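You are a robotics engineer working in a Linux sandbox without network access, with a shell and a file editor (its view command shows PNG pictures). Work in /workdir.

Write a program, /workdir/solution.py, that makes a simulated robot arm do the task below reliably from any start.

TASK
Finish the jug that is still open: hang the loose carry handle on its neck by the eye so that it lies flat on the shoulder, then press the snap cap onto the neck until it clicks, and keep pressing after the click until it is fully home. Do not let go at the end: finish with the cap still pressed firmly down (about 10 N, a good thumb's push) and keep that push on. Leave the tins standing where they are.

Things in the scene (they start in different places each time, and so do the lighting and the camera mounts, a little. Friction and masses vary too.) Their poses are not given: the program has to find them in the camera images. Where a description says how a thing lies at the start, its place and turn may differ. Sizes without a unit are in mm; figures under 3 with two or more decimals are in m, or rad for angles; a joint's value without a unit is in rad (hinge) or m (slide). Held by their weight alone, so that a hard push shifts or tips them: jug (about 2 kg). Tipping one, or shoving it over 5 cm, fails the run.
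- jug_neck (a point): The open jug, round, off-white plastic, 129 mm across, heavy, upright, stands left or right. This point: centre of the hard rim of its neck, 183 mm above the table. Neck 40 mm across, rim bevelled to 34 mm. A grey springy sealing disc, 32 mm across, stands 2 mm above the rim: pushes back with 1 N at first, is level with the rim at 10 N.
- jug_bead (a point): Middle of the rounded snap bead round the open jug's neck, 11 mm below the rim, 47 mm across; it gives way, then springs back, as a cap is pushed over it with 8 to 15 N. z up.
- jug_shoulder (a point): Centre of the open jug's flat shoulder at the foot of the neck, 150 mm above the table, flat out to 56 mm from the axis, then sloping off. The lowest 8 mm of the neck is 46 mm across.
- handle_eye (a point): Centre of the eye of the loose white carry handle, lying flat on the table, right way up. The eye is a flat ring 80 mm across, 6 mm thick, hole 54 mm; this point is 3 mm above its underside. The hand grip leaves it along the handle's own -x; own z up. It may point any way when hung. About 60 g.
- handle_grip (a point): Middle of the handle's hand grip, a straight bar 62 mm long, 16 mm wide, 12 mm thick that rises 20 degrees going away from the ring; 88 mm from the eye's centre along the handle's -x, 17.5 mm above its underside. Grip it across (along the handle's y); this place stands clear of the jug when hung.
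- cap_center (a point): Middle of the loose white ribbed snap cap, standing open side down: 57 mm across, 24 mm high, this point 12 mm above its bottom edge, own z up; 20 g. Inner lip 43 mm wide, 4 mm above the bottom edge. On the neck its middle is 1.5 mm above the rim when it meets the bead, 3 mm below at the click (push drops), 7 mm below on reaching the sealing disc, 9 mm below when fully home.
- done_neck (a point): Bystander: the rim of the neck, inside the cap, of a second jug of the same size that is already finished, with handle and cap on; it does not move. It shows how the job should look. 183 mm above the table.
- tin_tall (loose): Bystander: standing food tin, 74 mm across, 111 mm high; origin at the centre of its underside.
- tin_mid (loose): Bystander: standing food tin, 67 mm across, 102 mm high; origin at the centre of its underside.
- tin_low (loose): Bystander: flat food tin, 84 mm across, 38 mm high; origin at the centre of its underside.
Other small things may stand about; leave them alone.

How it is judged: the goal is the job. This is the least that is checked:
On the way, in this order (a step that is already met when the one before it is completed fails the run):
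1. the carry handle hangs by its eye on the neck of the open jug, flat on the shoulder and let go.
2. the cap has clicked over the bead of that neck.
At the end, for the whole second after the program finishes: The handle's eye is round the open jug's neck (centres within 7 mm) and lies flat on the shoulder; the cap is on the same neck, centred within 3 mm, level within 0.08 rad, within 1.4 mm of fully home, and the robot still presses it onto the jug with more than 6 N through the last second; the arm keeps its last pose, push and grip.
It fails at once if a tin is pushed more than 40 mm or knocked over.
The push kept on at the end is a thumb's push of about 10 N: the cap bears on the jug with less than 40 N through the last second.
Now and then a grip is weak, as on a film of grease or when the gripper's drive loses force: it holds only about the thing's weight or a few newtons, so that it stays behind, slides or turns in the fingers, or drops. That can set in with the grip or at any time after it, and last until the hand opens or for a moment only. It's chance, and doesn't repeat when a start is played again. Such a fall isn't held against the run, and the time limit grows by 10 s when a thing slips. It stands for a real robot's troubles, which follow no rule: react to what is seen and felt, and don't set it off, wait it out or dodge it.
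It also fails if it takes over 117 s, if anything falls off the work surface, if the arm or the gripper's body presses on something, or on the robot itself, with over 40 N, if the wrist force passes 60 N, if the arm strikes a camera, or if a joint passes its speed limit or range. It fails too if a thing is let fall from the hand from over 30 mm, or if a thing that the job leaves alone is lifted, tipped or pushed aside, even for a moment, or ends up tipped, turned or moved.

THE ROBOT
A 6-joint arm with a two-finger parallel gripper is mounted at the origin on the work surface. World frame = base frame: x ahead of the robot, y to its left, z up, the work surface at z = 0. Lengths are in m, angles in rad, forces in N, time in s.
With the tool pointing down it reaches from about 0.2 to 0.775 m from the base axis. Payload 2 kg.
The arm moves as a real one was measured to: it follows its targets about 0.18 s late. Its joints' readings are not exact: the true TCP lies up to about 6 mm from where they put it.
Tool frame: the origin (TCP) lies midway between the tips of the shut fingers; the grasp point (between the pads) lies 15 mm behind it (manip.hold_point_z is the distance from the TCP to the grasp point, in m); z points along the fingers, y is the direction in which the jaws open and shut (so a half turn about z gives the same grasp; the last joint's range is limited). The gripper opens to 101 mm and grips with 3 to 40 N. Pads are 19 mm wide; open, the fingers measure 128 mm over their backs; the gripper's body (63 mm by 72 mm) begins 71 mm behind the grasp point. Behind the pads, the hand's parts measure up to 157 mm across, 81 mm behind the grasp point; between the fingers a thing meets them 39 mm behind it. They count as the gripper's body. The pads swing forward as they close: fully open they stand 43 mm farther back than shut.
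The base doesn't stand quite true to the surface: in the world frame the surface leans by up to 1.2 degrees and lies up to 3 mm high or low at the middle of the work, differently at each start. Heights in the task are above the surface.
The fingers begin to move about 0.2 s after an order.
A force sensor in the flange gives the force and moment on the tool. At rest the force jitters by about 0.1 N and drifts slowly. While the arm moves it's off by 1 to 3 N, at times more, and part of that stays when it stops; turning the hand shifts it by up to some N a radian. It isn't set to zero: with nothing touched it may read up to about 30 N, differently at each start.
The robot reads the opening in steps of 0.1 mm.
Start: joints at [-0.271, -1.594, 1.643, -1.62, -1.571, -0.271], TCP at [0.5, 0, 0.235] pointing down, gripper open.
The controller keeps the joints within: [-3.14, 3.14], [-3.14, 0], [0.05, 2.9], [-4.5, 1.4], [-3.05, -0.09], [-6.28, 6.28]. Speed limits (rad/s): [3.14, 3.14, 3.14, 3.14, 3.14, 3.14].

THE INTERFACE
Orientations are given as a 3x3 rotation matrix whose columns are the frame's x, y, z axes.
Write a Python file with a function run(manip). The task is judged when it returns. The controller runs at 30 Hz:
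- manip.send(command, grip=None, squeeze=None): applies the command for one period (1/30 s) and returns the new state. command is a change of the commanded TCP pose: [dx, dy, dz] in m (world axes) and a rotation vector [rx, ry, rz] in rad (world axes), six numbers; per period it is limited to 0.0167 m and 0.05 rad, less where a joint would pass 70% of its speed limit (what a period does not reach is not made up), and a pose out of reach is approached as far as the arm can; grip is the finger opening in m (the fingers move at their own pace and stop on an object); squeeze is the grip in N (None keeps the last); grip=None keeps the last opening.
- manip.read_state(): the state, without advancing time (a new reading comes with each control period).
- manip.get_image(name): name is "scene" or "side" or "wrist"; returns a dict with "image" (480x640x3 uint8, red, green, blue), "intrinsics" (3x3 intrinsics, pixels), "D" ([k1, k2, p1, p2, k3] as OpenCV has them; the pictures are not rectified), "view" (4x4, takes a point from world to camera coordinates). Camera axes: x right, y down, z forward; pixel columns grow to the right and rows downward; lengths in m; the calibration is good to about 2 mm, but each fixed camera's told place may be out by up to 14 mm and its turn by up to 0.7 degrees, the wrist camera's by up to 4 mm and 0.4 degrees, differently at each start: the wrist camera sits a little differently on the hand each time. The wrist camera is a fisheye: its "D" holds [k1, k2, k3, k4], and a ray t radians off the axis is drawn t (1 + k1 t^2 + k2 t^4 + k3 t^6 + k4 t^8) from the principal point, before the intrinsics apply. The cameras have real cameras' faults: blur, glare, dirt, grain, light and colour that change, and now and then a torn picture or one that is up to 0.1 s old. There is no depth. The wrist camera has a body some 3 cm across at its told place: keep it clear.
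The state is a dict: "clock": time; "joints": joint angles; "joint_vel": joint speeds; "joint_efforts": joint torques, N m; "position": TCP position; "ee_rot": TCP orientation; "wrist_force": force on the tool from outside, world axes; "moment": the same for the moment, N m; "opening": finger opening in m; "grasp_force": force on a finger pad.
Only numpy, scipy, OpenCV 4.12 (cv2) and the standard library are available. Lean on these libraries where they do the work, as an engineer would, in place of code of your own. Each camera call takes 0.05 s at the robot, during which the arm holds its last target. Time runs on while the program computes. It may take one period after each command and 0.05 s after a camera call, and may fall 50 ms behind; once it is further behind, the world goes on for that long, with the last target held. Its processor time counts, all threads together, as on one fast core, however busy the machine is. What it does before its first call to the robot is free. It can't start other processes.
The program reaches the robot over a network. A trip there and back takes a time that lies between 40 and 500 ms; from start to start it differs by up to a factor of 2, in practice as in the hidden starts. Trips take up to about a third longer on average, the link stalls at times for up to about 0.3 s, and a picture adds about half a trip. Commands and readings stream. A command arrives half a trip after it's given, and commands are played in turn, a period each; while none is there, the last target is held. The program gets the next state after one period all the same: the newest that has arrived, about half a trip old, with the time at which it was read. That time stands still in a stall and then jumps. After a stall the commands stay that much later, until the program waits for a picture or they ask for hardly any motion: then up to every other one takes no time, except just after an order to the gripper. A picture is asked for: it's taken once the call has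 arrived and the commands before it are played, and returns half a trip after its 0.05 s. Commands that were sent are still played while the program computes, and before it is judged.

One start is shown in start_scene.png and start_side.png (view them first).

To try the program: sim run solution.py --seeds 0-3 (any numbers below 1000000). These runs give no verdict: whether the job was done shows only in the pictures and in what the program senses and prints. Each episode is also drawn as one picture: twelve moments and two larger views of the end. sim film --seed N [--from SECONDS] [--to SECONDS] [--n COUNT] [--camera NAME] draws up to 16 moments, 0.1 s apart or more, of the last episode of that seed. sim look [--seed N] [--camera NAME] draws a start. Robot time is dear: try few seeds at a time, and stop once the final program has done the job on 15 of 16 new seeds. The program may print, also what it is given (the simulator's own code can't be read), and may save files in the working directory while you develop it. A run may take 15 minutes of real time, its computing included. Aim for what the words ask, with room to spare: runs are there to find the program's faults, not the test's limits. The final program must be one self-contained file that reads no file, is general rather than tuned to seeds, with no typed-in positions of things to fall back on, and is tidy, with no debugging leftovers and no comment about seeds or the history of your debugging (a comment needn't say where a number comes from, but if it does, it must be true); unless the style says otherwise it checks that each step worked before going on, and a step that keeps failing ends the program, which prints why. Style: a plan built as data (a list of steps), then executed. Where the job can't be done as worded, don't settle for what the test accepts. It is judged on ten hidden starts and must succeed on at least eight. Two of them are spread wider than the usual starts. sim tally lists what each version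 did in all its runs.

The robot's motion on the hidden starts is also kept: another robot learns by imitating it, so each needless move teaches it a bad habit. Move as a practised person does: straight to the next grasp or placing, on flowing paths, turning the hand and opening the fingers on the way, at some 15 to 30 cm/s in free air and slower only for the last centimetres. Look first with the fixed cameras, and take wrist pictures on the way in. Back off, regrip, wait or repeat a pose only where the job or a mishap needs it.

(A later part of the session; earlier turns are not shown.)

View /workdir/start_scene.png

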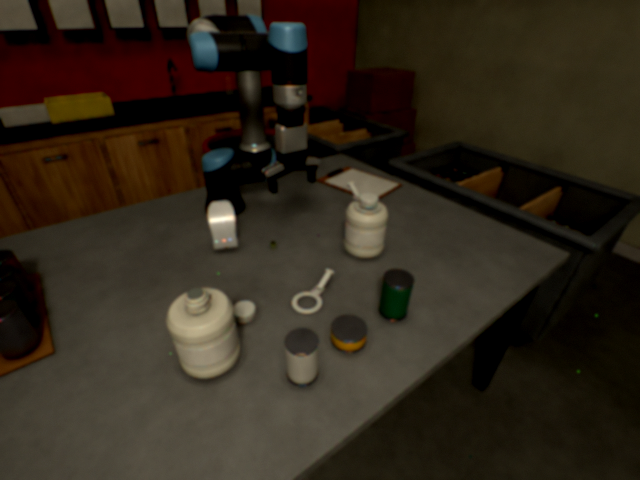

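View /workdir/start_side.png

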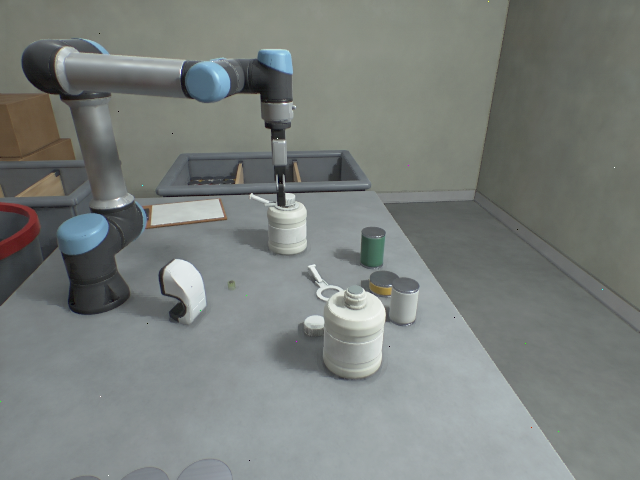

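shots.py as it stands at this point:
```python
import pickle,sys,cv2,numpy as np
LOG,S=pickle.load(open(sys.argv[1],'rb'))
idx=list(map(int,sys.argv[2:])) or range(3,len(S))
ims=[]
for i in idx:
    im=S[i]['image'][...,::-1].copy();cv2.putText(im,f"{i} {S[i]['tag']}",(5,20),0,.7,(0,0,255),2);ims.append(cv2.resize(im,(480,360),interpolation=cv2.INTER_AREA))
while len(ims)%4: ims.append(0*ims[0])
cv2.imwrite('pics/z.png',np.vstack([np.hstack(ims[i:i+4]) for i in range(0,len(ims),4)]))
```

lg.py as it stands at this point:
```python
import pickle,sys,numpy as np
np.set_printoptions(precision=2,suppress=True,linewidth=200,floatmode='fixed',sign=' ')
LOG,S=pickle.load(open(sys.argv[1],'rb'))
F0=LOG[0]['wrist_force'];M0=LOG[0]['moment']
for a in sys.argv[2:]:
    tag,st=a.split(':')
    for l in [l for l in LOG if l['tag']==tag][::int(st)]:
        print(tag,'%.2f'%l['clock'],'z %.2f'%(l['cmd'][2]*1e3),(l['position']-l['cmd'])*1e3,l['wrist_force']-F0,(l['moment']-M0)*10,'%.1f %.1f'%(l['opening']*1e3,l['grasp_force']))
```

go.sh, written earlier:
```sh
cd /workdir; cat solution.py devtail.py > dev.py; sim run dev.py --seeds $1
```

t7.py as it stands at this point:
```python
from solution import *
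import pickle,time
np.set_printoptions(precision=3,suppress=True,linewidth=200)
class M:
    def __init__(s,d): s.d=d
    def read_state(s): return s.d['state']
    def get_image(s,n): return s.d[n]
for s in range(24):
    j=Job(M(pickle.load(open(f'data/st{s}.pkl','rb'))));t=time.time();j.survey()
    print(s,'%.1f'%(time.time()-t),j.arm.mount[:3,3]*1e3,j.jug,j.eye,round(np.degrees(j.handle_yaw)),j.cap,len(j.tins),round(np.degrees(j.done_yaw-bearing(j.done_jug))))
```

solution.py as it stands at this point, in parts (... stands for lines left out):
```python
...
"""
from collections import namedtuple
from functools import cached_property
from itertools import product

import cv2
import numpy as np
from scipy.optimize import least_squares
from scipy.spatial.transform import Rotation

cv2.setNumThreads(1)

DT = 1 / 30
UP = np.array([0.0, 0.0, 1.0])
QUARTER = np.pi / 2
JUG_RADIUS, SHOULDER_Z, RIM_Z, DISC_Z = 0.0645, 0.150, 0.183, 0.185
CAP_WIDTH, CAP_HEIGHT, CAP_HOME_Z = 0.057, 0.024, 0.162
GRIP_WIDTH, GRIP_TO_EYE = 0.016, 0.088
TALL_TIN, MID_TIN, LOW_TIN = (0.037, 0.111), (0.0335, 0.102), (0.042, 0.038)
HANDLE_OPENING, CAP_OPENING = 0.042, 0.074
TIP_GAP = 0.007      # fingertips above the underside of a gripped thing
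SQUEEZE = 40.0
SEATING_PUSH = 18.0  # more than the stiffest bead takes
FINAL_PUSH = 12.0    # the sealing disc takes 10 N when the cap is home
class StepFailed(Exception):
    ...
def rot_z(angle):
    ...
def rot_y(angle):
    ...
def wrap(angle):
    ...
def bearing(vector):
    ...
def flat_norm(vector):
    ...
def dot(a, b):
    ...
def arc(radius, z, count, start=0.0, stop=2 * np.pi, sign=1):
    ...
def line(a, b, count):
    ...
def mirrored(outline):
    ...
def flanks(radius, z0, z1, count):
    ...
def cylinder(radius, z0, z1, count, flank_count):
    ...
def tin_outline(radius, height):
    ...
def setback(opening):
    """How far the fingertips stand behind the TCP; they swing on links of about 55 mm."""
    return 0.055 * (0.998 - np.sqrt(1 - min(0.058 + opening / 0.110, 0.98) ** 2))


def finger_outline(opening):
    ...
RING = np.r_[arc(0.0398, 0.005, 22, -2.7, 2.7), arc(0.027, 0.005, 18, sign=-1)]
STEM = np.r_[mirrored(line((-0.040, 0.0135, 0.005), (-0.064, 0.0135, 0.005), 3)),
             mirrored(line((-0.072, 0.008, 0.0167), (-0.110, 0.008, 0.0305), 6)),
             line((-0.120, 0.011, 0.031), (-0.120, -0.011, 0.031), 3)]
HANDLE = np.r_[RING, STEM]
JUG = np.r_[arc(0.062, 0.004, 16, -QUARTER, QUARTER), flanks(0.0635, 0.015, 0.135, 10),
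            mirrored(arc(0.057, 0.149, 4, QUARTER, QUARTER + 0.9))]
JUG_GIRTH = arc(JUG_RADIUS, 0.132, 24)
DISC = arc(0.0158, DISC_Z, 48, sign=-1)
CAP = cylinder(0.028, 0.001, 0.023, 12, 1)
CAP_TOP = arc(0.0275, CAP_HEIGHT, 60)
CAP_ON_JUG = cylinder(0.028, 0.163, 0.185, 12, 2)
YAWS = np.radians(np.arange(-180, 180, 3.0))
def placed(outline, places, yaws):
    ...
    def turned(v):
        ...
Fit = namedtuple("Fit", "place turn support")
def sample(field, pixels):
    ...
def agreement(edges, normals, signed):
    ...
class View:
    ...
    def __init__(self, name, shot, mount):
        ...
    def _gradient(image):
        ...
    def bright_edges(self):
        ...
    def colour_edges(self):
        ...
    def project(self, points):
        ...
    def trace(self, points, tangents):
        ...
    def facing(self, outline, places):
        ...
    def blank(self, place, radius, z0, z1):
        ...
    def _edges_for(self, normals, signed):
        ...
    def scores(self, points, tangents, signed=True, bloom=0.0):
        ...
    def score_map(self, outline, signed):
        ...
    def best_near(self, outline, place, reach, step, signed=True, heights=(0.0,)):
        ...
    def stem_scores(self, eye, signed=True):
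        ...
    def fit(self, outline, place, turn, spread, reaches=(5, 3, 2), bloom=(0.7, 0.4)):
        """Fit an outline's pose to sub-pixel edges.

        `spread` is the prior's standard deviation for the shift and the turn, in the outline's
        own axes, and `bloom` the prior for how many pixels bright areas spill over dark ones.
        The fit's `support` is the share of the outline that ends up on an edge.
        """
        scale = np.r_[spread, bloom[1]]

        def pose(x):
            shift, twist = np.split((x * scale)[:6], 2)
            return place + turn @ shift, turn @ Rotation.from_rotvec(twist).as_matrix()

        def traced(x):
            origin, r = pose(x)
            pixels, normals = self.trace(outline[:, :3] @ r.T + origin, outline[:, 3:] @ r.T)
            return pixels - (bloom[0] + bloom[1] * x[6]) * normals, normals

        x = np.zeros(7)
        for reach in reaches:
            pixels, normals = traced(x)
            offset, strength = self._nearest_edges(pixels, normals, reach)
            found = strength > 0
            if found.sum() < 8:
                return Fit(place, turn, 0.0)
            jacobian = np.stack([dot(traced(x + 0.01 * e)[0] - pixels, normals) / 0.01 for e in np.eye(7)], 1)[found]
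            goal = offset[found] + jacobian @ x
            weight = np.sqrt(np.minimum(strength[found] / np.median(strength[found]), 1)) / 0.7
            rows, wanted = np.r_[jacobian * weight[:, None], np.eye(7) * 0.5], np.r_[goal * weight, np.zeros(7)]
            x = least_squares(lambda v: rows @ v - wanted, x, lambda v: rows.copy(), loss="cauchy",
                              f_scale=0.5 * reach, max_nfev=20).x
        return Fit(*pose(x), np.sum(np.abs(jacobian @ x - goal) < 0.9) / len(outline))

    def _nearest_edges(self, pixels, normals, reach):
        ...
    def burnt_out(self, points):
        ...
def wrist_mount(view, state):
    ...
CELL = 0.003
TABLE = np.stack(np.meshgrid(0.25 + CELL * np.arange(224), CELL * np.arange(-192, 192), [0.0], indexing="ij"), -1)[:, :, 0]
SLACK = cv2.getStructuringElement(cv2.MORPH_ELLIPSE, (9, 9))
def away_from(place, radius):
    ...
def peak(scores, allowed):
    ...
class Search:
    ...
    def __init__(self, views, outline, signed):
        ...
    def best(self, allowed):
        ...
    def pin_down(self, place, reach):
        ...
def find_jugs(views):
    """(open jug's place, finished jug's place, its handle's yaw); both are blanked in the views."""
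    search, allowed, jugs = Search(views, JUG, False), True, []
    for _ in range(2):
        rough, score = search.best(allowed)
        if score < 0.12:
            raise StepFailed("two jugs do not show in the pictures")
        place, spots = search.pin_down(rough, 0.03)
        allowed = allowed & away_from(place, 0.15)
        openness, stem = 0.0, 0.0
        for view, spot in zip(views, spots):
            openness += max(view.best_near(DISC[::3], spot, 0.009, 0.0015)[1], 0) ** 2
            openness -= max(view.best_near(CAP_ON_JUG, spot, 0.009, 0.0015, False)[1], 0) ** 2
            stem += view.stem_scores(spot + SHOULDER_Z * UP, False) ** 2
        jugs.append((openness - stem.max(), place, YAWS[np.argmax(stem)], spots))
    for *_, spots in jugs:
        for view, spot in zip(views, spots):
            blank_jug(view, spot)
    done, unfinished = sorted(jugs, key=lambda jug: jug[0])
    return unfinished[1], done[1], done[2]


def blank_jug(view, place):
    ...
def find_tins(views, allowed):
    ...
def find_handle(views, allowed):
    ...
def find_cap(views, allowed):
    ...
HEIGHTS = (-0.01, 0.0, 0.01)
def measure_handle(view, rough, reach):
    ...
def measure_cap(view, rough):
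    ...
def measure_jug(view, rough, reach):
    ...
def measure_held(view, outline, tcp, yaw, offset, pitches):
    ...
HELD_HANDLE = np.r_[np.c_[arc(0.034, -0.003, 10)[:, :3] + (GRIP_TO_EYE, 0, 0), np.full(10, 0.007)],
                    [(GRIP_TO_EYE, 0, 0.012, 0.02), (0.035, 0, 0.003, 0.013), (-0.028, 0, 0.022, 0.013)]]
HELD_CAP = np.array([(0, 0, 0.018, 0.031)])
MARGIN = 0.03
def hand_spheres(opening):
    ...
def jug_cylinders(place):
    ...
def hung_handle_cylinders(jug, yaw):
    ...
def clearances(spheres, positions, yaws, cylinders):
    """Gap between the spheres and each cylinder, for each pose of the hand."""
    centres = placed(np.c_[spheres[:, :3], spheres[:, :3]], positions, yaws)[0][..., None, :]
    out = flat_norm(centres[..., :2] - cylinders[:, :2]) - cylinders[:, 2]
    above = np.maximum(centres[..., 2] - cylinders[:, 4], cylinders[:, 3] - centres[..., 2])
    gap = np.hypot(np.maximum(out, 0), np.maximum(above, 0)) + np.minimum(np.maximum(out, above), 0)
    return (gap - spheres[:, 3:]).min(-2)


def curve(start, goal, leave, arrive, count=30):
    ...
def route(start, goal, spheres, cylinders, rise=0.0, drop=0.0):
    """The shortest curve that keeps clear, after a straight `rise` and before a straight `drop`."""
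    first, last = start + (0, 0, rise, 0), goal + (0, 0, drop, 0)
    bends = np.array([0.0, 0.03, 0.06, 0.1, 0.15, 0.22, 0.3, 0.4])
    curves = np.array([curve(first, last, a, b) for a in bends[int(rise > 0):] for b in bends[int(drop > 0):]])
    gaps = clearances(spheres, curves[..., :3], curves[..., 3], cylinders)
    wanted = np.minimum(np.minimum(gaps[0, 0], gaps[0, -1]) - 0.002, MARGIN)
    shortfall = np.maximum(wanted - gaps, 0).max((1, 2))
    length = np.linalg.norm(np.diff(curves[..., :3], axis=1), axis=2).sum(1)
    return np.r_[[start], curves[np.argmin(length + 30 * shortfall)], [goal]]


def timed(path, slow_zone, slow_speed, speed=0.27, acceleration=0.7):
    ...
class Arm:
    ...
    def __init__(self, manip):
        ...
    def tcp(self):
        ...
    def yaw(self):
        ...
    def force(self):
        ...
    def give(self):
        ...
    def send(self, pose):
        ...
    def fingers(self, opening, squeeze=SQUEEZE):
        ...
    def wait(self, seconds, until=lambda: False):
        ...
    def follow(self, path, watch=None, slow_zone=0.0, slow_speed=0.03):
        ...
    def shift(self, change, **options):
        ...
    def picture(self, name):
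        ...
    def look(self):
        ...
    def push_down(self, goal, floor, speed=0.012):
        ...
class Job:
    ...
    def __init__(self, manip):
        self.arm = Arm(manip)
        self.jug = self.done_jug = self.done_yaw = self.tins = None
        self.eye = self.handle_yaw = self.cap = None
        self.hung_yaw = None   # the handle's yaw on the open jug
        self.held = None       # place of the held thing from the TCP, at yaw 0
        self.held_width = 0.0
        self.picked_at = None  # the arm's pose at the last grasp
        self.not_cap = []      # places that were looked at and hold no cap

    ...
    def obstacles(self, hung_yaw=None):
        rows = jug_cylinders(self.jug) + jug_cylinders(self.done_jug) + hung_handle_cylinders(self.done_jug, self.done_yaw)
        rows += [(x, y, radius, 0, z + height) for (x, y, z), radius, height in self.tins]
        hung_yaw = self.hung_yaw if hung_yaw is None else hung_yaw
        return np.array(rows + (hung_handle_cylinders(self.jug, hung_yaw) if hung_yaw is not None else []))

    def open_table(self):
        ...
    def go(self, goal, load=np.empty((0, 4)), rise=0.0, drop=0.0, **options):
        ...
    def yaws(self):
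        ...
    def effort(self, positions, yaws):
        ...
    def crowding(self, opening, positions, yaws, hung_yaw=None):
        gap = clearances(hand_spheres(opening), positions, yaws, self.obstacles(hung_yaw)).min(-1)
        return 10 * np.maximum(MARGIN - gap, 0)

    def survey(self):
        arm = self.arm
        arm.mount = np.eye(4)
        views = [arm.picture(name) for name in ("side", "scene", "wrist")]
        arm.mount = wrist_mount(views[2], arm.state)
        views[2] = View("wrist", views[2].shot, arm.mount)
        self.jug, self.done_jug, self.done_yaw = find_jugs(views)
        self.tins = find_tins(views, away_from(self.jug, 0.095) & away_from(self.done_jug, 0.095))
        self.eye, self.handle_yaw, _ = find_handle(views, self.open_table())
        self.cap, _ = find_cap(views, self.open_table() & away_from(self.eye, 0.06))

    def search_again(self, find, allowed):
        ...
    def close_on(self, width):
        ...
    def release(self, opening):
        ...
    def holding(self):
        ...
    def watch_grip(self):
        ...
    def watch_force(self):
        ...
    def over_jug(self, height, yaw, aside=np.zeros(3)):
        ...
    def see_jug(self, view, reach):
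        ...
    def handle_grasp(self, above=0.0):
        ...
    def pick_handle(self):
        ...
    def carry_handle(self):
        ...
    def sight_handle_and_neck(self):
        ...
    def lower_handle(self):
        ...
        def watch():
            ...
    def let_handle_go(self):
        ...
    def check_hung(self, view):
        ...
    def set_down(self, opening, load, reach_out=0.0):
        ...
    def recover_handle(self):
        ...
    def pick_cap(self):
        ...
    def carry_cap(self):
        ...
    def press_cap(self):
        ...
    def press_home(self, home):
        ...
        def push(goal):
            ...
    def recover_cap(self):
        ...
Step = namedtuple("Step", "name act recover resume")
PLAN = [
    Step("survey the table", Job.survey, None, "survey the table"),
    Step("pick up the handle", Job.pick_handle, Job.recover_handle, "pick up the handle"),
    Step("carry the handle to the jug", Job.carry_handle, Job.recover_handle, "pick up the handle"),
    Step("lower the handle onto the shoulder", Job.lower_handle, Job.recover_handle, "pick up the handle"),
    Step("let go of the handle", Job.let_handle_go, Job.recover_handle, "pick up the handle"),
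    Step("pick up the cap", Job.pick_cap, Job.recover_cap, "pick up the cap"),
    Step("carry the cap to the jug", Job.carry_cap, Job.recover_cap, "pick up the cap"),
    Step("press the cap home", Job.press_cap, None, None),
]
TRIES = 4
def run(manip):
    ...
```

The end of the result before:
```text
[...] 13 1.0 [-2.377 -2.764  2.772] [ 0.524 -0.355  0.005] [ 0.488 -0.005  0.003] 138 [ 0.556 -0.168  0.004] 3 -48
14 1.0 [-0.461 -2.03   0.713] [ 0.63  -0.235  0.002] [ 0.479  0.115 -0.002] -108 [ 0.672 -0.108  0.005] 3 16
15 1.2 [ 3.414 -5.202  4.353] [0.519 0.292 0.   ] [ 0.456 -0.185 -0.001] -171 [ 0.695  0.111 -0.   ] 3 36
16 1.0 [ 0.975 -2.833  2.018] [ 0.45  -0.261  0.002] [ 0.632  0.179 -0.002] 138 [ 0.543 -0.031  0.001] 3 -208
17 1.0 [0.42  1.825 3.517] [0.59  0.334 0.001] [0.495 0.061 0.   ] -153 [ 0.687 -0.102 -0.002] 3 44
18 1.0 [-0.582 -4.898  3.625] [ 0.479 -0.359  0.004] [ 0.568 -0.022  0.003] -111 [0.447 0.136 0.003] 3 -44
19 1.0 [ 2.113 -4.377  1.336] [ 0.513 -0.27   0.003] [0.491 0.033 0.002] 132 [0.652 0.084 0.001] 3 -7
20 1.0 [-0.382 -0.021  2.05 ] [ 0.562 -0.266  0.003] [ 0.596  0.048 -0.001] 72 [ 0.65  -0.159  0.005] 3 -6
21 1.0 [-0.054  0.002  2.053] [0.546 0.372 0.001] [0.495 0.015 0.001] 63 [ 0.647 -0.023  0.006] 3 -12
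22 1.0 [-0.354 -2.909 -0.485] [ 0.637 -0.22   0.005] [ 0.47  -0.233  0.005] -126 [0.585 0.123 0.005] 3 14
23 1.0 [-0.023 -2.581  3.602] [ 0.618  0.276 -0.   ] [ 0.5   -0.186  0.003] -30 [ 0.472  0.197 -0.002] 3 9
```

```bash
cd /workdir; cat > ed.py <<'E'
def edit(*pairs,f='solution.py'):
    s=open(f).read()
    for a,b in pairs:
        assert s.count(a)==1,(s.count(a),a)
        s=s.replace(a,b)
    open(f,'w').write(s)
def between(a,b,new,f='solution.py'):
    s=open(f).read();assert s.count(a)==1,(s.count(a),a);i=s.index(a);j=s.index(b,i);open(f,'w').write(s[:i]+new+s[j:])
E
python3 - <<'E'
from ed import *
between("            weight = np.sqrt(np.minimum(strength","        return Fit(*pose(x)",'''            weight = contrast = np.sqrt(np.minimum(strength[found] / np.median(strength[found]), 1)) / 0.7
            for _ in range(6):
                x = np.linalg.lstsq(np.r_[jacobian * weight[:, None], np.eye(7)], np.r_[goal * weight, np.zeros(7)])[0]
                weight = contrast / (1 + ((jacobian @ x - goal) / (0.4 * reach)) ** 2)
''')
edit(("from scipy.optimize import least_squares\n",""),
("0.055 * (0.998 - np.sqrt(1 - min(0.058 + opening / 0.110, 0.98) ** 2))","0.055 * (0.998 - np.sqrt(1 - min(0.0606 + opening / 0.110, 0.98) ** 2))"),
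('"""(open jug\'s place, finished jug\'s place, its handle\'s yaw); both','"""Places of the open and the finished jug; both'),
("place, YAWS[np.argmax(stem)], spots))","place, spots))"),("unfinished[1], done[1], done[2]","unfinished[1], done[1]"),
("self.done_jug = self.done_yaw = ","self.done_jug = "),("self.done_jug, self.done_yaw = ","self.done_jug = "),
(" + hung_handle_cylinders(self.done_jug, self.done_yaw)\n","\n        rows += [(*self.done_jug[:2], 0.122, self.done_jug[2] + 0.155, self.done_jug[2] + 0.186)]  # its handle, any way round\n"),
('"""Gap between the spheres and each cylinder,','"""Gap between each sphere and each cylinder,'),
("(gap - spheres[:, 3:]).min(-2)","gap - spheres[:, 3:]"),(".max((1, 2))",".max((1, 2, 3))"),
("self.obstacles(hung_yaw)).min(-1)\n        return 10 * np.maximum(MARGIN - gap, 0)","self.obstacles(hung_yaw))\n        return 200 * (np.maximum(MARGIN - gap, 0) ** 2).sum((-2, -1))"))
E
sed -i 's/,round(np.degrees(j.done_yaw-bearing(j.done_jug)))//' t7.py; python3 t7.py | cut -c1-30 | paste - - -; bash go.sh 0-2
```

```text
0 1.1 [-1.049 -1.726  0.702] [	1 1.0 [ 2.863 -0.84   0.156] [	2 0.9 [-0.437 -1.946 -1.48 ] [
3 1.0 [0.242 0.502 1.852] [ 0.	4 1.0 [ 0.209  2.375 -2.742] [	5 1.0 [-0.813  4.043 -1.124] [
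6 1.0 [-1.01  -0.103  2.804] [	7 1.0 [1.38  0.138 0.681] [ 0.	8 1.0 [ 1.595 -0.316  0.343] [
9 1.1 [-1.477  0.629  0.817] [	10 1.1 [ 2.738 -0.877 -2.583] 	11 1.0 [-1.004 -2.038 -2.386] 
12 1.0 [0.725 1.378 2.476] [ 0	13 1.0 [-1.907  0.095  1.478] 	14 0.9 [-0.567 -1.138 -0.084] 
15 1.0 [4.088 0.58  2.451] [0.	16 1.0 [ 0.958 -1.971  1.232] 	17 1.0 [0.811 2.431 2.898] [0.
18 0.9 [-0.356 -2.183  2.119] 	19 1.0 [ 2.397 -0.404 -0.231] 	20 0.9 [0.083 0.482 1.381] [ 0
21 1.0 [0.006 1.588 1.052] [0.	22 0.9 [-0.386 -0.396 -1.76 ] 	23 0.9 [-0.11  -1.253  2.671] 
seed 0: ran (102.26 s, 4.97 s of it while the program computed)
  peaks (forces smoothed over 0.04 s; joint_speed as a share of its limit): {'wrist_N': 8.2, 'joint_speed': 0.43}
  printed:
    0.0 survey
    0.0 pick_handle
        #3 measure_handle [0.5223 0.1953 0.0087] d [ 2.4 -2.7  8.6] pitch 0.00 sup 0.84
    6.9 carry_handle
        #4 measure_held [0.4417 0.2849 0.2182] d [88.  -0.4 -7.4] pitch 0.00 sup 0.41
        #4 measure_jug [0.4583 0.3553 0.0053] d [ 4.5 -9.3  1.7] pitch -0.00 sup 0.40
    Could not carry the handle to the jug: the open neck does not show in the wrist picture. Trying again.
    8.9 recover_handle
    25.1 pick_handle
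        #17 measure_handle [0.5226 0.1951 0.0088] d [2.6 0.  8.7] pitch 0.00 sup 0.70
    31.3 carry_handle
        #18 measure_held [0.4445 0.2841 0.2098] d [ 85.4   0.3 -15.6] pitch 0.15 sup 0.43
        #18 measure_jug [0.4584 0.3555 0.0054] d [ 4.6 -9.1  1.7] pitch 0.00 sup 0.42
    Could not carry the handle to the jug: the open neck does not show in the wrist picture. Trying again.
    33.3 recover_handle
    46.5 pick_handle
        #28 measure_handle [0.5229 0.1946 0.0082] d [ 2.9 -0.5  8.1] pitch 0.00 sup 0.85
    Could not pick up the handle: the fingers closed to 6 mm. Trying again.
    52.5 recover_handle
    62.1 pick_handle
        #38 measure_handle [0.5229 0.1945 0.008 ] d [ 2.8 -0.5  7.9] pitch 0.00 sup 0.87
    Could not pick up the handle: the fingers closed to 6 mm. Trying again.
    68.0 recover_handle
    77.7 pick_handle
        #48 measure_handle [0.5229 0.1946 0.0077] d [ 2.9 -0.5  7.6] pitch 0.00 sup 0.87
    Could not pick up the handle: the fingers closed to 6 mm. Trying again.
    83.6 recover_handle
    93.3 pick_handle
        #58 measure_handle [0.5229 0.1946 0.0079] d [ 2.8 -0.5  7.7] pitch 0.00 sup 0.84
    Stopped: could not pick up the handle: the fingers closed to 6 mm.
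      after: Fz -0.4..-0.1 lat 0.4 tcp-jug [ 158.9 -218.5   11.2] held [ 0.088  0.    -0.007] log 83006
seed 1: ran (42.53 s, 1.68 s of it while the program computed)
  peaks (forces smoothed over 0.04 s; joint_speed as a share of its limit): {'wrist_N': 27.97, 'joint_speed': 0.29}
  printed:
    0.0 survey
    0.0 pick_handle
        #3 measure_handle [ 0.5721 -0.1742  0.0031] d [-2.7  2.3  3.7] pitch -0.00 sup 0.84
    5.5 carry_handle
    Could not carry the handle to the jug: it has slipped out of the fingers. Trying again.
    6.6 recover_handle
    8.5 pick_handle
        #7 measure_handle [ 0.4637 -0.291   0.0047] d [-0.3 -0.3  6.5] pitch -0.00 sup 0.87
    12.8 carry_handle
    Could not carry the handle to the jug: it has slipped out of the fingers. Trying again.
    13.8 recover_handle
    15.8 pick_handle
        #11 measure_handle [ 0.3828 -0.3652  0.006 ] d [0.  1.  6.1] pitch -0.00 sup 0.89
    20.0 carry_handle
        #12 measure_held [ 0.53   -0.3192  0.2132] d [88.2  0.5 -7.5] pitch 0.00 sup 0.67
        #12 measure_jug [ 0.5782 -0.3783  0.0075] d [-1.8  5.2  8.8] pitch -0.00 sup 0.96
    22.1 lower_handle
    26.0 let_handle_go
        #13 measure_jug [ 0.5792 -0.3797  0.0057] d [ 1.  -1.3 -1.9] pitch -0.00 sup 0.90
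        #13 measure_handle [ 0.5786 -0.3782  0.1563] d [-0.6  1.5  0.7] pitch 0.01 sup 0.39
    26.4 pick_cap
        #14 measure_cap [0.6057 0.0183 0.0052] d [ 1.4 -0.4  1.1] pitch 0.00 sup 0.97
    31.3 carry_cap
        #15 measure_jug [ 0.5795 -0.3786  0.0088] d [0.3 1.1 3.1] pitch 0.00 sup 1.00
        #15 measure_held [ 0.5214 -0.3815  0.2136] d [0.7 0.5 0.9] pitch 0.00 sup 0.67
    cap held [0.0007 0.0005 0.0009] 0.6666666666666666
    34.1 press_cap
    Done: the cap is home and held down with 12 N.
      after: Fz 11.6..12.1 lat 0.6 tcp-jug [  0.2  -0.4 157.6] held [0.    0.    0.003] log 24072
seed 2: ran (46.97 s, 1.69 s of it while the program computed)
  peaks (forces smoothed over 0.04 s; joint_speed as a share of its limit): {'wrist_N': 29.1, 'joint_speed': 0.31}
  printed:
    0.0 survey
    0.0 pick_handle
        #3 measure_handle [ 0.5544 -0.0642  0.0017] d [-3.1 -0.2 -2.9] pitch 0.00 sup 0.92
    5.4 carry_handle
        #4 measure_held [0.5905 0.2984 0.2193] d [88.1 -0.  -7.9] pitch -0.00 sup 0.62
        #4 measure_jug [0.5406 0.3536 0.0117] d [ 1.6 -7.4  6.4] pitch 0.00 sup 1.00
    8.1 lower_handle
    Could not lower the handle onto the shoulder: the shoulder was not felt under the handle. Trying again.
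    12.7 recover_handle
    19.9 pick_handle
        #8 measure_handle [ 0.5542 -0.0646  0.0014] d [-6.2 -7.7 -0.8] pitch 0.00 sup 0.93
    24.1 carry_handle
        #9 measure_held [0.5892 0.2891 0.2149] d [ 84.7  -0.2 -18.8] pitch 0.01 sup 0.59
        #9 measure_jug [0.5411 0.3528 0.0136] d [ 0.5 -0.8  1.9] pitch 0.00 sup 1.00
    26.8 lower_handle
    31.0 let_handle_go
        #10 measure_jug [0.5397 0.3555 0.0107] d [-1.4  2.7 -2.9] pitch -0.00 sup 0.98
        #10 measure_handle [0.5425 0.3524 0.1525] d [ 2.8 -3.1 -8.2] pitch -0.00 sup 0.38
    31.5 pick_cap
        #11 measure_cap [0.6316 0.0459 0.0107] d [0.3 0.3 5.9] pitch 0.00 sup 0.97
    36.0 carry_cap
        #12 measure_jug [0.541  0.3548 0.0115] d [ 1.4 -0.7  0.8] pitch -0.00 sup 0.98
        #12 measure_held [0.5232 0.2988 0.2126] d [-1.2 -0.1 -5. ] pitch 0.00 sup 0.47
    cap held [-0.0012 -0.0001 -0.005 ] 0.4666666666666667
    38.4 press_cap
    Done: the cap is home and held down with 12 N.
      after: Fz 11.5..11.8 lat 0.8 tcp-jug [  0.1   0.5 163.2] held [0.    0.    0.003] log 6199
seed 0 drawn, picture: /workdir/pics/film_28_0.png
seed 1 drawn, picture: /workdir/pics/film_28_1.png
seed 2 drawn, picture: /workdir/pics/film_28_2.png
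3 run
```

```bash
cd /workdir; python3 shots.py data/ex_83006.pkl 3 4 5 17 18 28 29 32 ; cp pics/z.png pics/z0.png; python3 lg.py data/ex_24072.pkl carry_handle:2 | head -45 | cut -c13-; python3 lg.py data/ex_24072.pkl press_cap:3 | cut -c10-
```

View /workdir/pics/z0.png

View /workdir/pics/film_28_1.png

```text
 5.51 z 10.28 [ 0.15 -0.10  0.13] [ 1.30  2.88  4.31] [ 1.47  1.41  0.11] 14.5 35.7
 5.58 z 11.44 [ 0.16 -0.10 -1.02] [ 1.14  2.79  4.35] [ 1.23  1.17  0.39] 14.5 35.7
 5.64 z 14.68 [ 0.15 -0.10 -4.29] [ 2.09  2.28  2.13] [-1.45 -0.37 -0.03] 14.5 35.4
 5.70 z 20.90 [  0.08  -0.09 -10.62] [ 1.92  2.24  1.50] [-1.20 -0.63 -0.05] 15.3 17.0
 5.78 z 30.24 [  0.04  -0.04 -19.92] [ 1.81  2.61  0.96] [-0.73 -0.73  0.01] 15.3 14.8
 5.84 z 42.66 [ -0.02   0.58 -31.89] [ 2.07  2.27 -0.13] [-0.34 -0.26 -0.05] 15.3 14.7
 5.91 z 57.71 [  0.05   2.43 -45.31] [ 1.34  2.97 -1.16] [-0.40 -0.38  0.00] 15.3 14.6
 5.97 z 74.18 [  0.24   5.89 -58.27] [ 0.61  2.08 -1.51] [-0.55 -0.03  0.15] 15.3 14.5
 6.04 z 90.86 [  0.60  10.77 -68.96] [ 2.07  1.76 -0.93] [-0.34 -0.08 -0.06] 15.3 14.4
 6.11 z 106.92 [  1.10  16.50 -76.26] [ 1.56  3.67 -1.59] [-0.08 -0.06  0.25] 15.3 14.1
 6.17 z 122.31 [  1.68  22.49 -80.16] [ 1.49  2.59 -1.11] [ 0.22 -0.20  0.04] 15.3 13.8
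 6.24 z 137.08 [  2.27  28.11 -81.27] [ 1.50  3.80 -0.13] [ 0.32 -0.20 -0.24] 15.3 13.5
 6.31 z 151.24 [  2.83  33.06 -80.33] [ 2.09  2.44 -1.61] [ 0.22 -0.29  0.11] 15.3 13.0
 6.38 z 164.82 [  3.30  37.31 -78.23] [ 0.58  3.43 -1.16] [ 0.04 -0.12 -0.01] 15.3 12.7
 6.44 z 177.86 [  3.69  40.94 -75.62] [ 2.73  2.89 -0.68] [ 0.37 -0.51 -0.01] 15.3 12.8
 6.51 z 190.03 [  3.93  43.78 -72.50] [ 2.11  1.64 -1.00] [ 0.01 -0.39  0.05] 15.0 12.8
 6.58 z 200.66 [  4.04  45.24 -68.30] [ 0.29  2.68  0.71] [-0.13 -0.06 -0.10] 10.9 0.0
 12.81 z 11.80 [ 0.14 -0.15  0.16] [ 1.15  3.96  4.88] [ 2.43  0.79  0.41] 14.5 35.7
 12.88 z 12.96 [ 0.13 -0.13 -1.03] [ 1.22  3.98  4.87] [ 2.20  0.95  0.52] 14.5 35.6
 12.94 z 16.20 [ 0.13 -0.15 -4.27] [ 1.94  2.98  2.41] [-1.03 -0.48  0.12] 14.5 35.3
 13.01 z 22.43 [  0.08  -0.14 -10.59] [ 1.79  2.55  1.70] [-1.25 -0.98  0.01] 14.9 27.4
 13.07 z 31.76 [  0.05  -0.08 -19.90] [ 1.82  3.22  1.09] [-0.95 -0.70  0.00] 14.9 24.8
 13.14 z 44.20 [ -0.18   0.09 -31.91] [ 1.84  3.33  0.30] [-0.34 -0.26  0.12] 14.9 24.6
 13.20 z 59.46 [ -0.55   0.28 -45.83] [ 1.63  2.89 -0.15] [-0.70 -0.11  0.21] 14.9 24.5
 13.28 z 76.55 [ -1.30   0.56 -59.13] [ 2.66  3.56 -1.25] [-0.46 -0.06  0.14] 14.9 24.2
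 13.34 z 94.43 [ -2.49   0.96 -70.99] [ 2.89  2.54 -1.91] [-0.50 -0.14  0.19] 14.9 23.8
 13.41 z 112.33 [ -4.16   1.51 -80.13] [ 1.75  2.43 -2.20] [-0.75 -0.08  0.05] 14.9 23.1
 13.47 z 130.14 [ -6.36   2.16 -86.39] [ 0.99  2.12 -1.20] [-0.58  0.01  0.15] 14.9 22.2
 13.54 z 147.80 [ -9.11   2.95 -90.03] [ 1.25  3.01 -0.98] [-0.40  0.02  0.18] 14.9 21.3
 13.61 z 165.18 [-12.62   4.00 -91.63] [ 2.00  1.88 -1.26] [-0.57 -0.14  0.17] 14.9 21.3
 13.67 z 182.07 [-17.36   5.53 -93.87] [ 3.26  3.23 -1.33] [-0.47 -0.22 -0.05] 14.8 21.3
 13.74 z 197.82 [-23.26   7.48 -90.13] [ 2.94  2.31 -0.03] [-0.37  0.05  0.16] 14.5 21.3
 13.81 z 210.78 [-30.78  10.00 -85.57] [ 2.69  1.78 -0.86] [-0.43  0.16  0.11] 10.7 0.0
 20.05 z 13.16 [ 0.10 -0.15  0.14] [ 1.51  3.99  4.47] [ 3.04  0.43  0.20] 14.5 35.6
 20.12 z 14.33 [ 0.08 -0.16 -1.03] [ 1.54  4.04  4.56] [ 2.93  0.31  0.30] 14.5 35.6
 20.18 z 17.57 [ 0.10 -0.16 -4.26] [ 1.41  4.03  4.60] [ 2.73  0.40  0.40] 14.5 35.6
 20.24 z 23.79 [  0.10  -0.16 -10.50] [ 1.54  3.77  4.42] [ 2.95  0.28  0.42] 14.5 35.6
 20.32 z 33.13 [  0.09  -0.11 -19.77] [ 2.02  3.63  2.95] [ 1.59 -1.03  0.24] 14.5 35.4
 20.38 z 45.56 [ -0.43  -0.13 -31.82] [ 2.45  3.09 -0.46] [-0.74  0.07  0.19] 14.5 35.0
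 20.45 z 60.75 [ -1.91  -0.45 -45.45] [ 2.67  3.41 -1.95] [-0.97  0.31  0.19] 14.5 35.0
 20.52 z 77.57 [ -4.91  -1.28 -58.78] [ 2.11  3.47 -0.87] [-1.05  0.18  0.27] 14.5 35.0
 20.58 z 94.76 [ -9.66  -2.75 -70.00] [ 1.53  2.10 -1.69] [-0.93  0.35  0.10] 14.5 35.0
 20.65 z 111.47 [-15.78  -4.75 -77.92] [ 1.66  3.17 -2.01] [-1.05  0.45  0.26] 14.5 35.0
 20.72 z 127.31 [-23.16  -7.20 -82.24] [ 2.21  2.67 -1.14] [-1.05  0.64  0.22] 14.5 35.0
 20.78 z 142.27 [-30.99  -9.87 -83.33] [ 1.71  2.41 -0.72] [-1.13  0.81  0.31] 14.5 35.0
 34.18 z 212.65 [-0.14  0.05  0.01] [ 2.42  3.48  0.19] [-0.54 -0.20  0.24] 55.6 41.2
 34.28 z 212.78 [-2.58 -0.13 -0.17] [ 2.21  3.50  0.17] [-0.59 -0.20  0.27] 55.6 41.2
 34.38 z 212.98 [-10.76  -0.71  -0.35] [ 2.22  3.35  0.32] [-0.79 -0.23  0.22] 55.6 41.2
 34.48 z 212.48 [-25.39  -1.68   0.15] [ 2.07  3.29  0.25] [-0.76  0.06  0.28] 55.6 41.2
 34.58 z 209.69 [-40.94  -2.79   3.07] [ 1.20  3.08  0.76] [-0.74  0.31  0.16] 55.6 41.2
 34.68 z 203.63 [-46.69  -3.26   9.29] [ 1.10  2.60  0.31] [-0.77  0.97  0.19] 55.6 41.2
 34.78 z 197.45 [-37.89  -2.82  15.20] [ 0.52  2.51  0.22] [-0.88  0.46  0.26] 55.6 41.2
 34.88 z 193.66 [-23.14  -1.91  16.94] [ 2.13  1.62 -0.89] [-0.70 -0.70  0.24] 55.6 41.2
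 34.98 z 190.16 [-10.71  -0.96  15.76] [ 2.24  2.74  0.93] [-0.53 -1.42  0.24] 55.6 41.2
 35.08 z 187.56 [-4.12 -0.32 12.91] [ 2.64  2.73  0.17] [-0.40 -1.11  0.35] 55.6 41.2
 35.18 z 186.72 [-1.48 -0.06  9.15] [ 1.83  2.68  0.09] [-0.59 -0.51  0.17] 55.6 41.2
 35.28 z 186.72 [-0.53  0.00  5.40] [ 1.86  3.01  0.08] [-0.69 -0.53  0.31] 55.6 41.2
 35.38 z 186.72 [-0.21  0.01  2.50] [ 2.10  3.53  0.01] [-0.67 -0.26  0.24] 55.6 41.2
 35.48 z 185.52 [-0.09  0.04  2.10] [ 2.04  3.12  0.77] [-0.68 -0.23  0.20] 55.6 41.2
 35.58 z 184.32 [-0.06  0.02  2.70] [ 1.75  3.13  0.40] [-0.64 -0.16  0.22] 55.6 41.2
 35.68 z 183.15 [-0.03 -0.03  3.52] [ 1.87  3.09  0.81] [-0.63 -0.28  0.22] 55.6 41.2
 35.78 z 182.43 [-0.02 -0.01  3.46] [ 1.87  2.91  0.98] [-0.59 -0.43  0.13] 55.6 41.2
 35.88 z 181.52 [-0.02  0.00  3.31] [ 2.02  3.46  0.55] [-0.51 -0.19  0.01] 55.6 41.2
 35.98 z 180.46 [-0.03  0.02  3.28] [ 1.60  3.40  0.98] [-0.56 -0.34  0.03] 55.6 41.2
 36.08 z 179.46 [-0.03 -0.02  3.40] [ 1.94  3.14  0.55] [-0.70 -0.20  0.25] 55.6 41.2
 36.18 z 178.54 [-0.02 -0.01  3.42] [ 1.64  3.27  0.85] [-0.52 -0.31  0.17] 55.6 41.2
 36.28 z 177.60 [-0.03 -0.01  3.36] [ 1.78  3.51  0.37] [-0.73 -0.47  0.23] 55.6 41.2
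 36.38 z 176.60 [-0.02  0.00  3.38] [ 2.12  3.04  0.87] [-0.58 -0.14  0.20] 55.6 41.2
 36.48 z 175.64 [-0.01 -0.00  3.45] [ 1.91  3.05  0.43] [-0.76 -0.29  0.17] 55.6 41.2
 36.58 z 174.68 [-0.03 -0.02  3.47] [ 2.02  3.10  0.45] [-0.62 -0.45  0.17] 55.6 41.2
 36.68 z 173.81 [ 0.04 -0.15  3.48] [ 1.90  2.16  3.17] [-3.92 -0.00  0.27] 55.6 41.4
 36.78 z 173.19 [ 0.09 -0.41  3.44] [ 2.08  1.43  5.14] [-6.61  0.39  0.08] 55.6 41.6
 36.88 z 172.70 [ 0.15 -0.59  3.33] [ 0.95  1.15  8.95] [-6.33  2.61  0.21] 55.6 41.9
 36.98 z 172.29 [ 0.22 -0.65  3.23] [  0.67   1.59  11.78] [-5.85  4.11  0.03] 55.6 42.1
 37.08 z 171.90 [ 0.21 -0.75  3.11] [  0.34   1.57  12.97] [-5.63  4.95  0.22] 55.6 42.2
 37.18 z 171.44 [ 0.20 -0.76  3.03] [  0.41   1.62  11.87] [-6.82  5.41  0.28] 55.6 42.2
 37.28 z 170.82 [ 0.15 -0.79  3.05] [  0.50   1.04  10.36] [-7.97  4.53  0.02] 55.6 42.1
 37.38 z 170.11 [ 0.10 -0.75  3.09] [ 1.41  0.88  6.98] [-10.47   3.21   0.30] 55.6 41.8
 37.48 z 169.18 [-0.02 -0.67  3.10] [ 2.44 -0.50  1.72] [-13.39   0.52   0.33] 55.6 41.4
 37.58 z 167.98 [-0.17 -0.54  3.12] [ 2.81 -0.99 -3.26] [-15.43  -2.47   0.03] 55.6 42.4
 37.67 z 166.78 [-0.27 -0.39  3.30] [ 3.14 -0.88 -5.14] [-14.38  -2.93   0.18] 55.6 43.1
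 37.78 z 165.58 [-0.22 -0.35  3.57] [ 2.76 -0.10 -2.84] [-11.66  -1.92   0.20] 55.6 43.1
 37.88 z 164.73 [-0.15 -0.21  3.65] [ 1.66  1.66  0.78] [-4.99  0.76  0.37] 55.6 43.5
 37.98 z 164.19 [ 0.01 -0.19  3.46] [ 1.25  3.46  4.92] [-0.69  2.53  0.11] 55.6 43.9
 38.08 z 163.64 [ 0.11 -0.24  3.28] [ 0.59  3.89  7.95] [ 1.21  4.11  0.33] 55.6 44.1
 38.18 z 163.09 [ 0.18 -0.28  3.25] [-0.49  5.28 13.69] [ 6.18  9.47  0.21] 55.6 44.7
 38.28 z 163.04 [ 0.26 -0.35  3.21] [-1.88  6.24 19.21] [ 10.30  14.74   0.28] 55.6 45.1
 38.38 z 164.24 [ 0.33 -0.39  1.89] [-3.05  7.24 23.76] [ 13.46  18.42   0.24] 55.6 45.5
 38.48 z 165.23 [ 0.39 -0.45  0.81] [-4.51  8.14 27.43] [ 17.31  22.99   0.35] 55.6 45.9
 38.58 z 165.47 [ 0.43 -0.45  0.63] [-4.12  7.66 25.07] [ 15.47  20.88   0.23] 55.6 45.8
 38.68 z 165.39 [ 0.41 -0.44  0.85] [-1.60  5.97 18.01] [  9.07  13.23   0.15] 55.6 45.1
 38.78 z 165.21 [ 0.39 -0.40  1.15] [  0.64   4.20  12.37] [ 3.44  6.04 -0.01] 55.6 44.5
 38.88 z 165.06 [ 0.35 -0.40  1.35] [  1.72   3.42  10.19] [ 0.57  2.62  0.25] 55.6 44.3
 38.98 z 165.04 [ 0.38 -0.41  1.42] [ 2.29  3.11  9.96] [-0.50  0.76 -0.01] 55.6 44.3
 39.08 z 165.02 [ 0.37 -0.39  1.40] [  2.06   3.15  10.37] [-0.26  0.90  0.24] 55.6 44.4
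 39.18 z 165.02 [ 0.38 -0.41  1.37] [  2.02   3.43  11.63] [ 0.43  1.67  0.11] 55.6 44.5
 39.27 z 165.02 [ 0.37 -0.41  1.35] [  1.91   3.31  11.62] [ 0.45  1.97  0.26] 55.6 44.5
 39.38 z 165.02 [ 0.37 -0.41  1.34] [  2.06   3.57  11.74] [ 0.96  2.17  0.28] 55.6 44.5
 39.48 z 165.04 [ 0.38 -0.40  1.35] [  1.83   3.44  11.98] [ 0.75  2.25  0.13] 55.6 44.5
```

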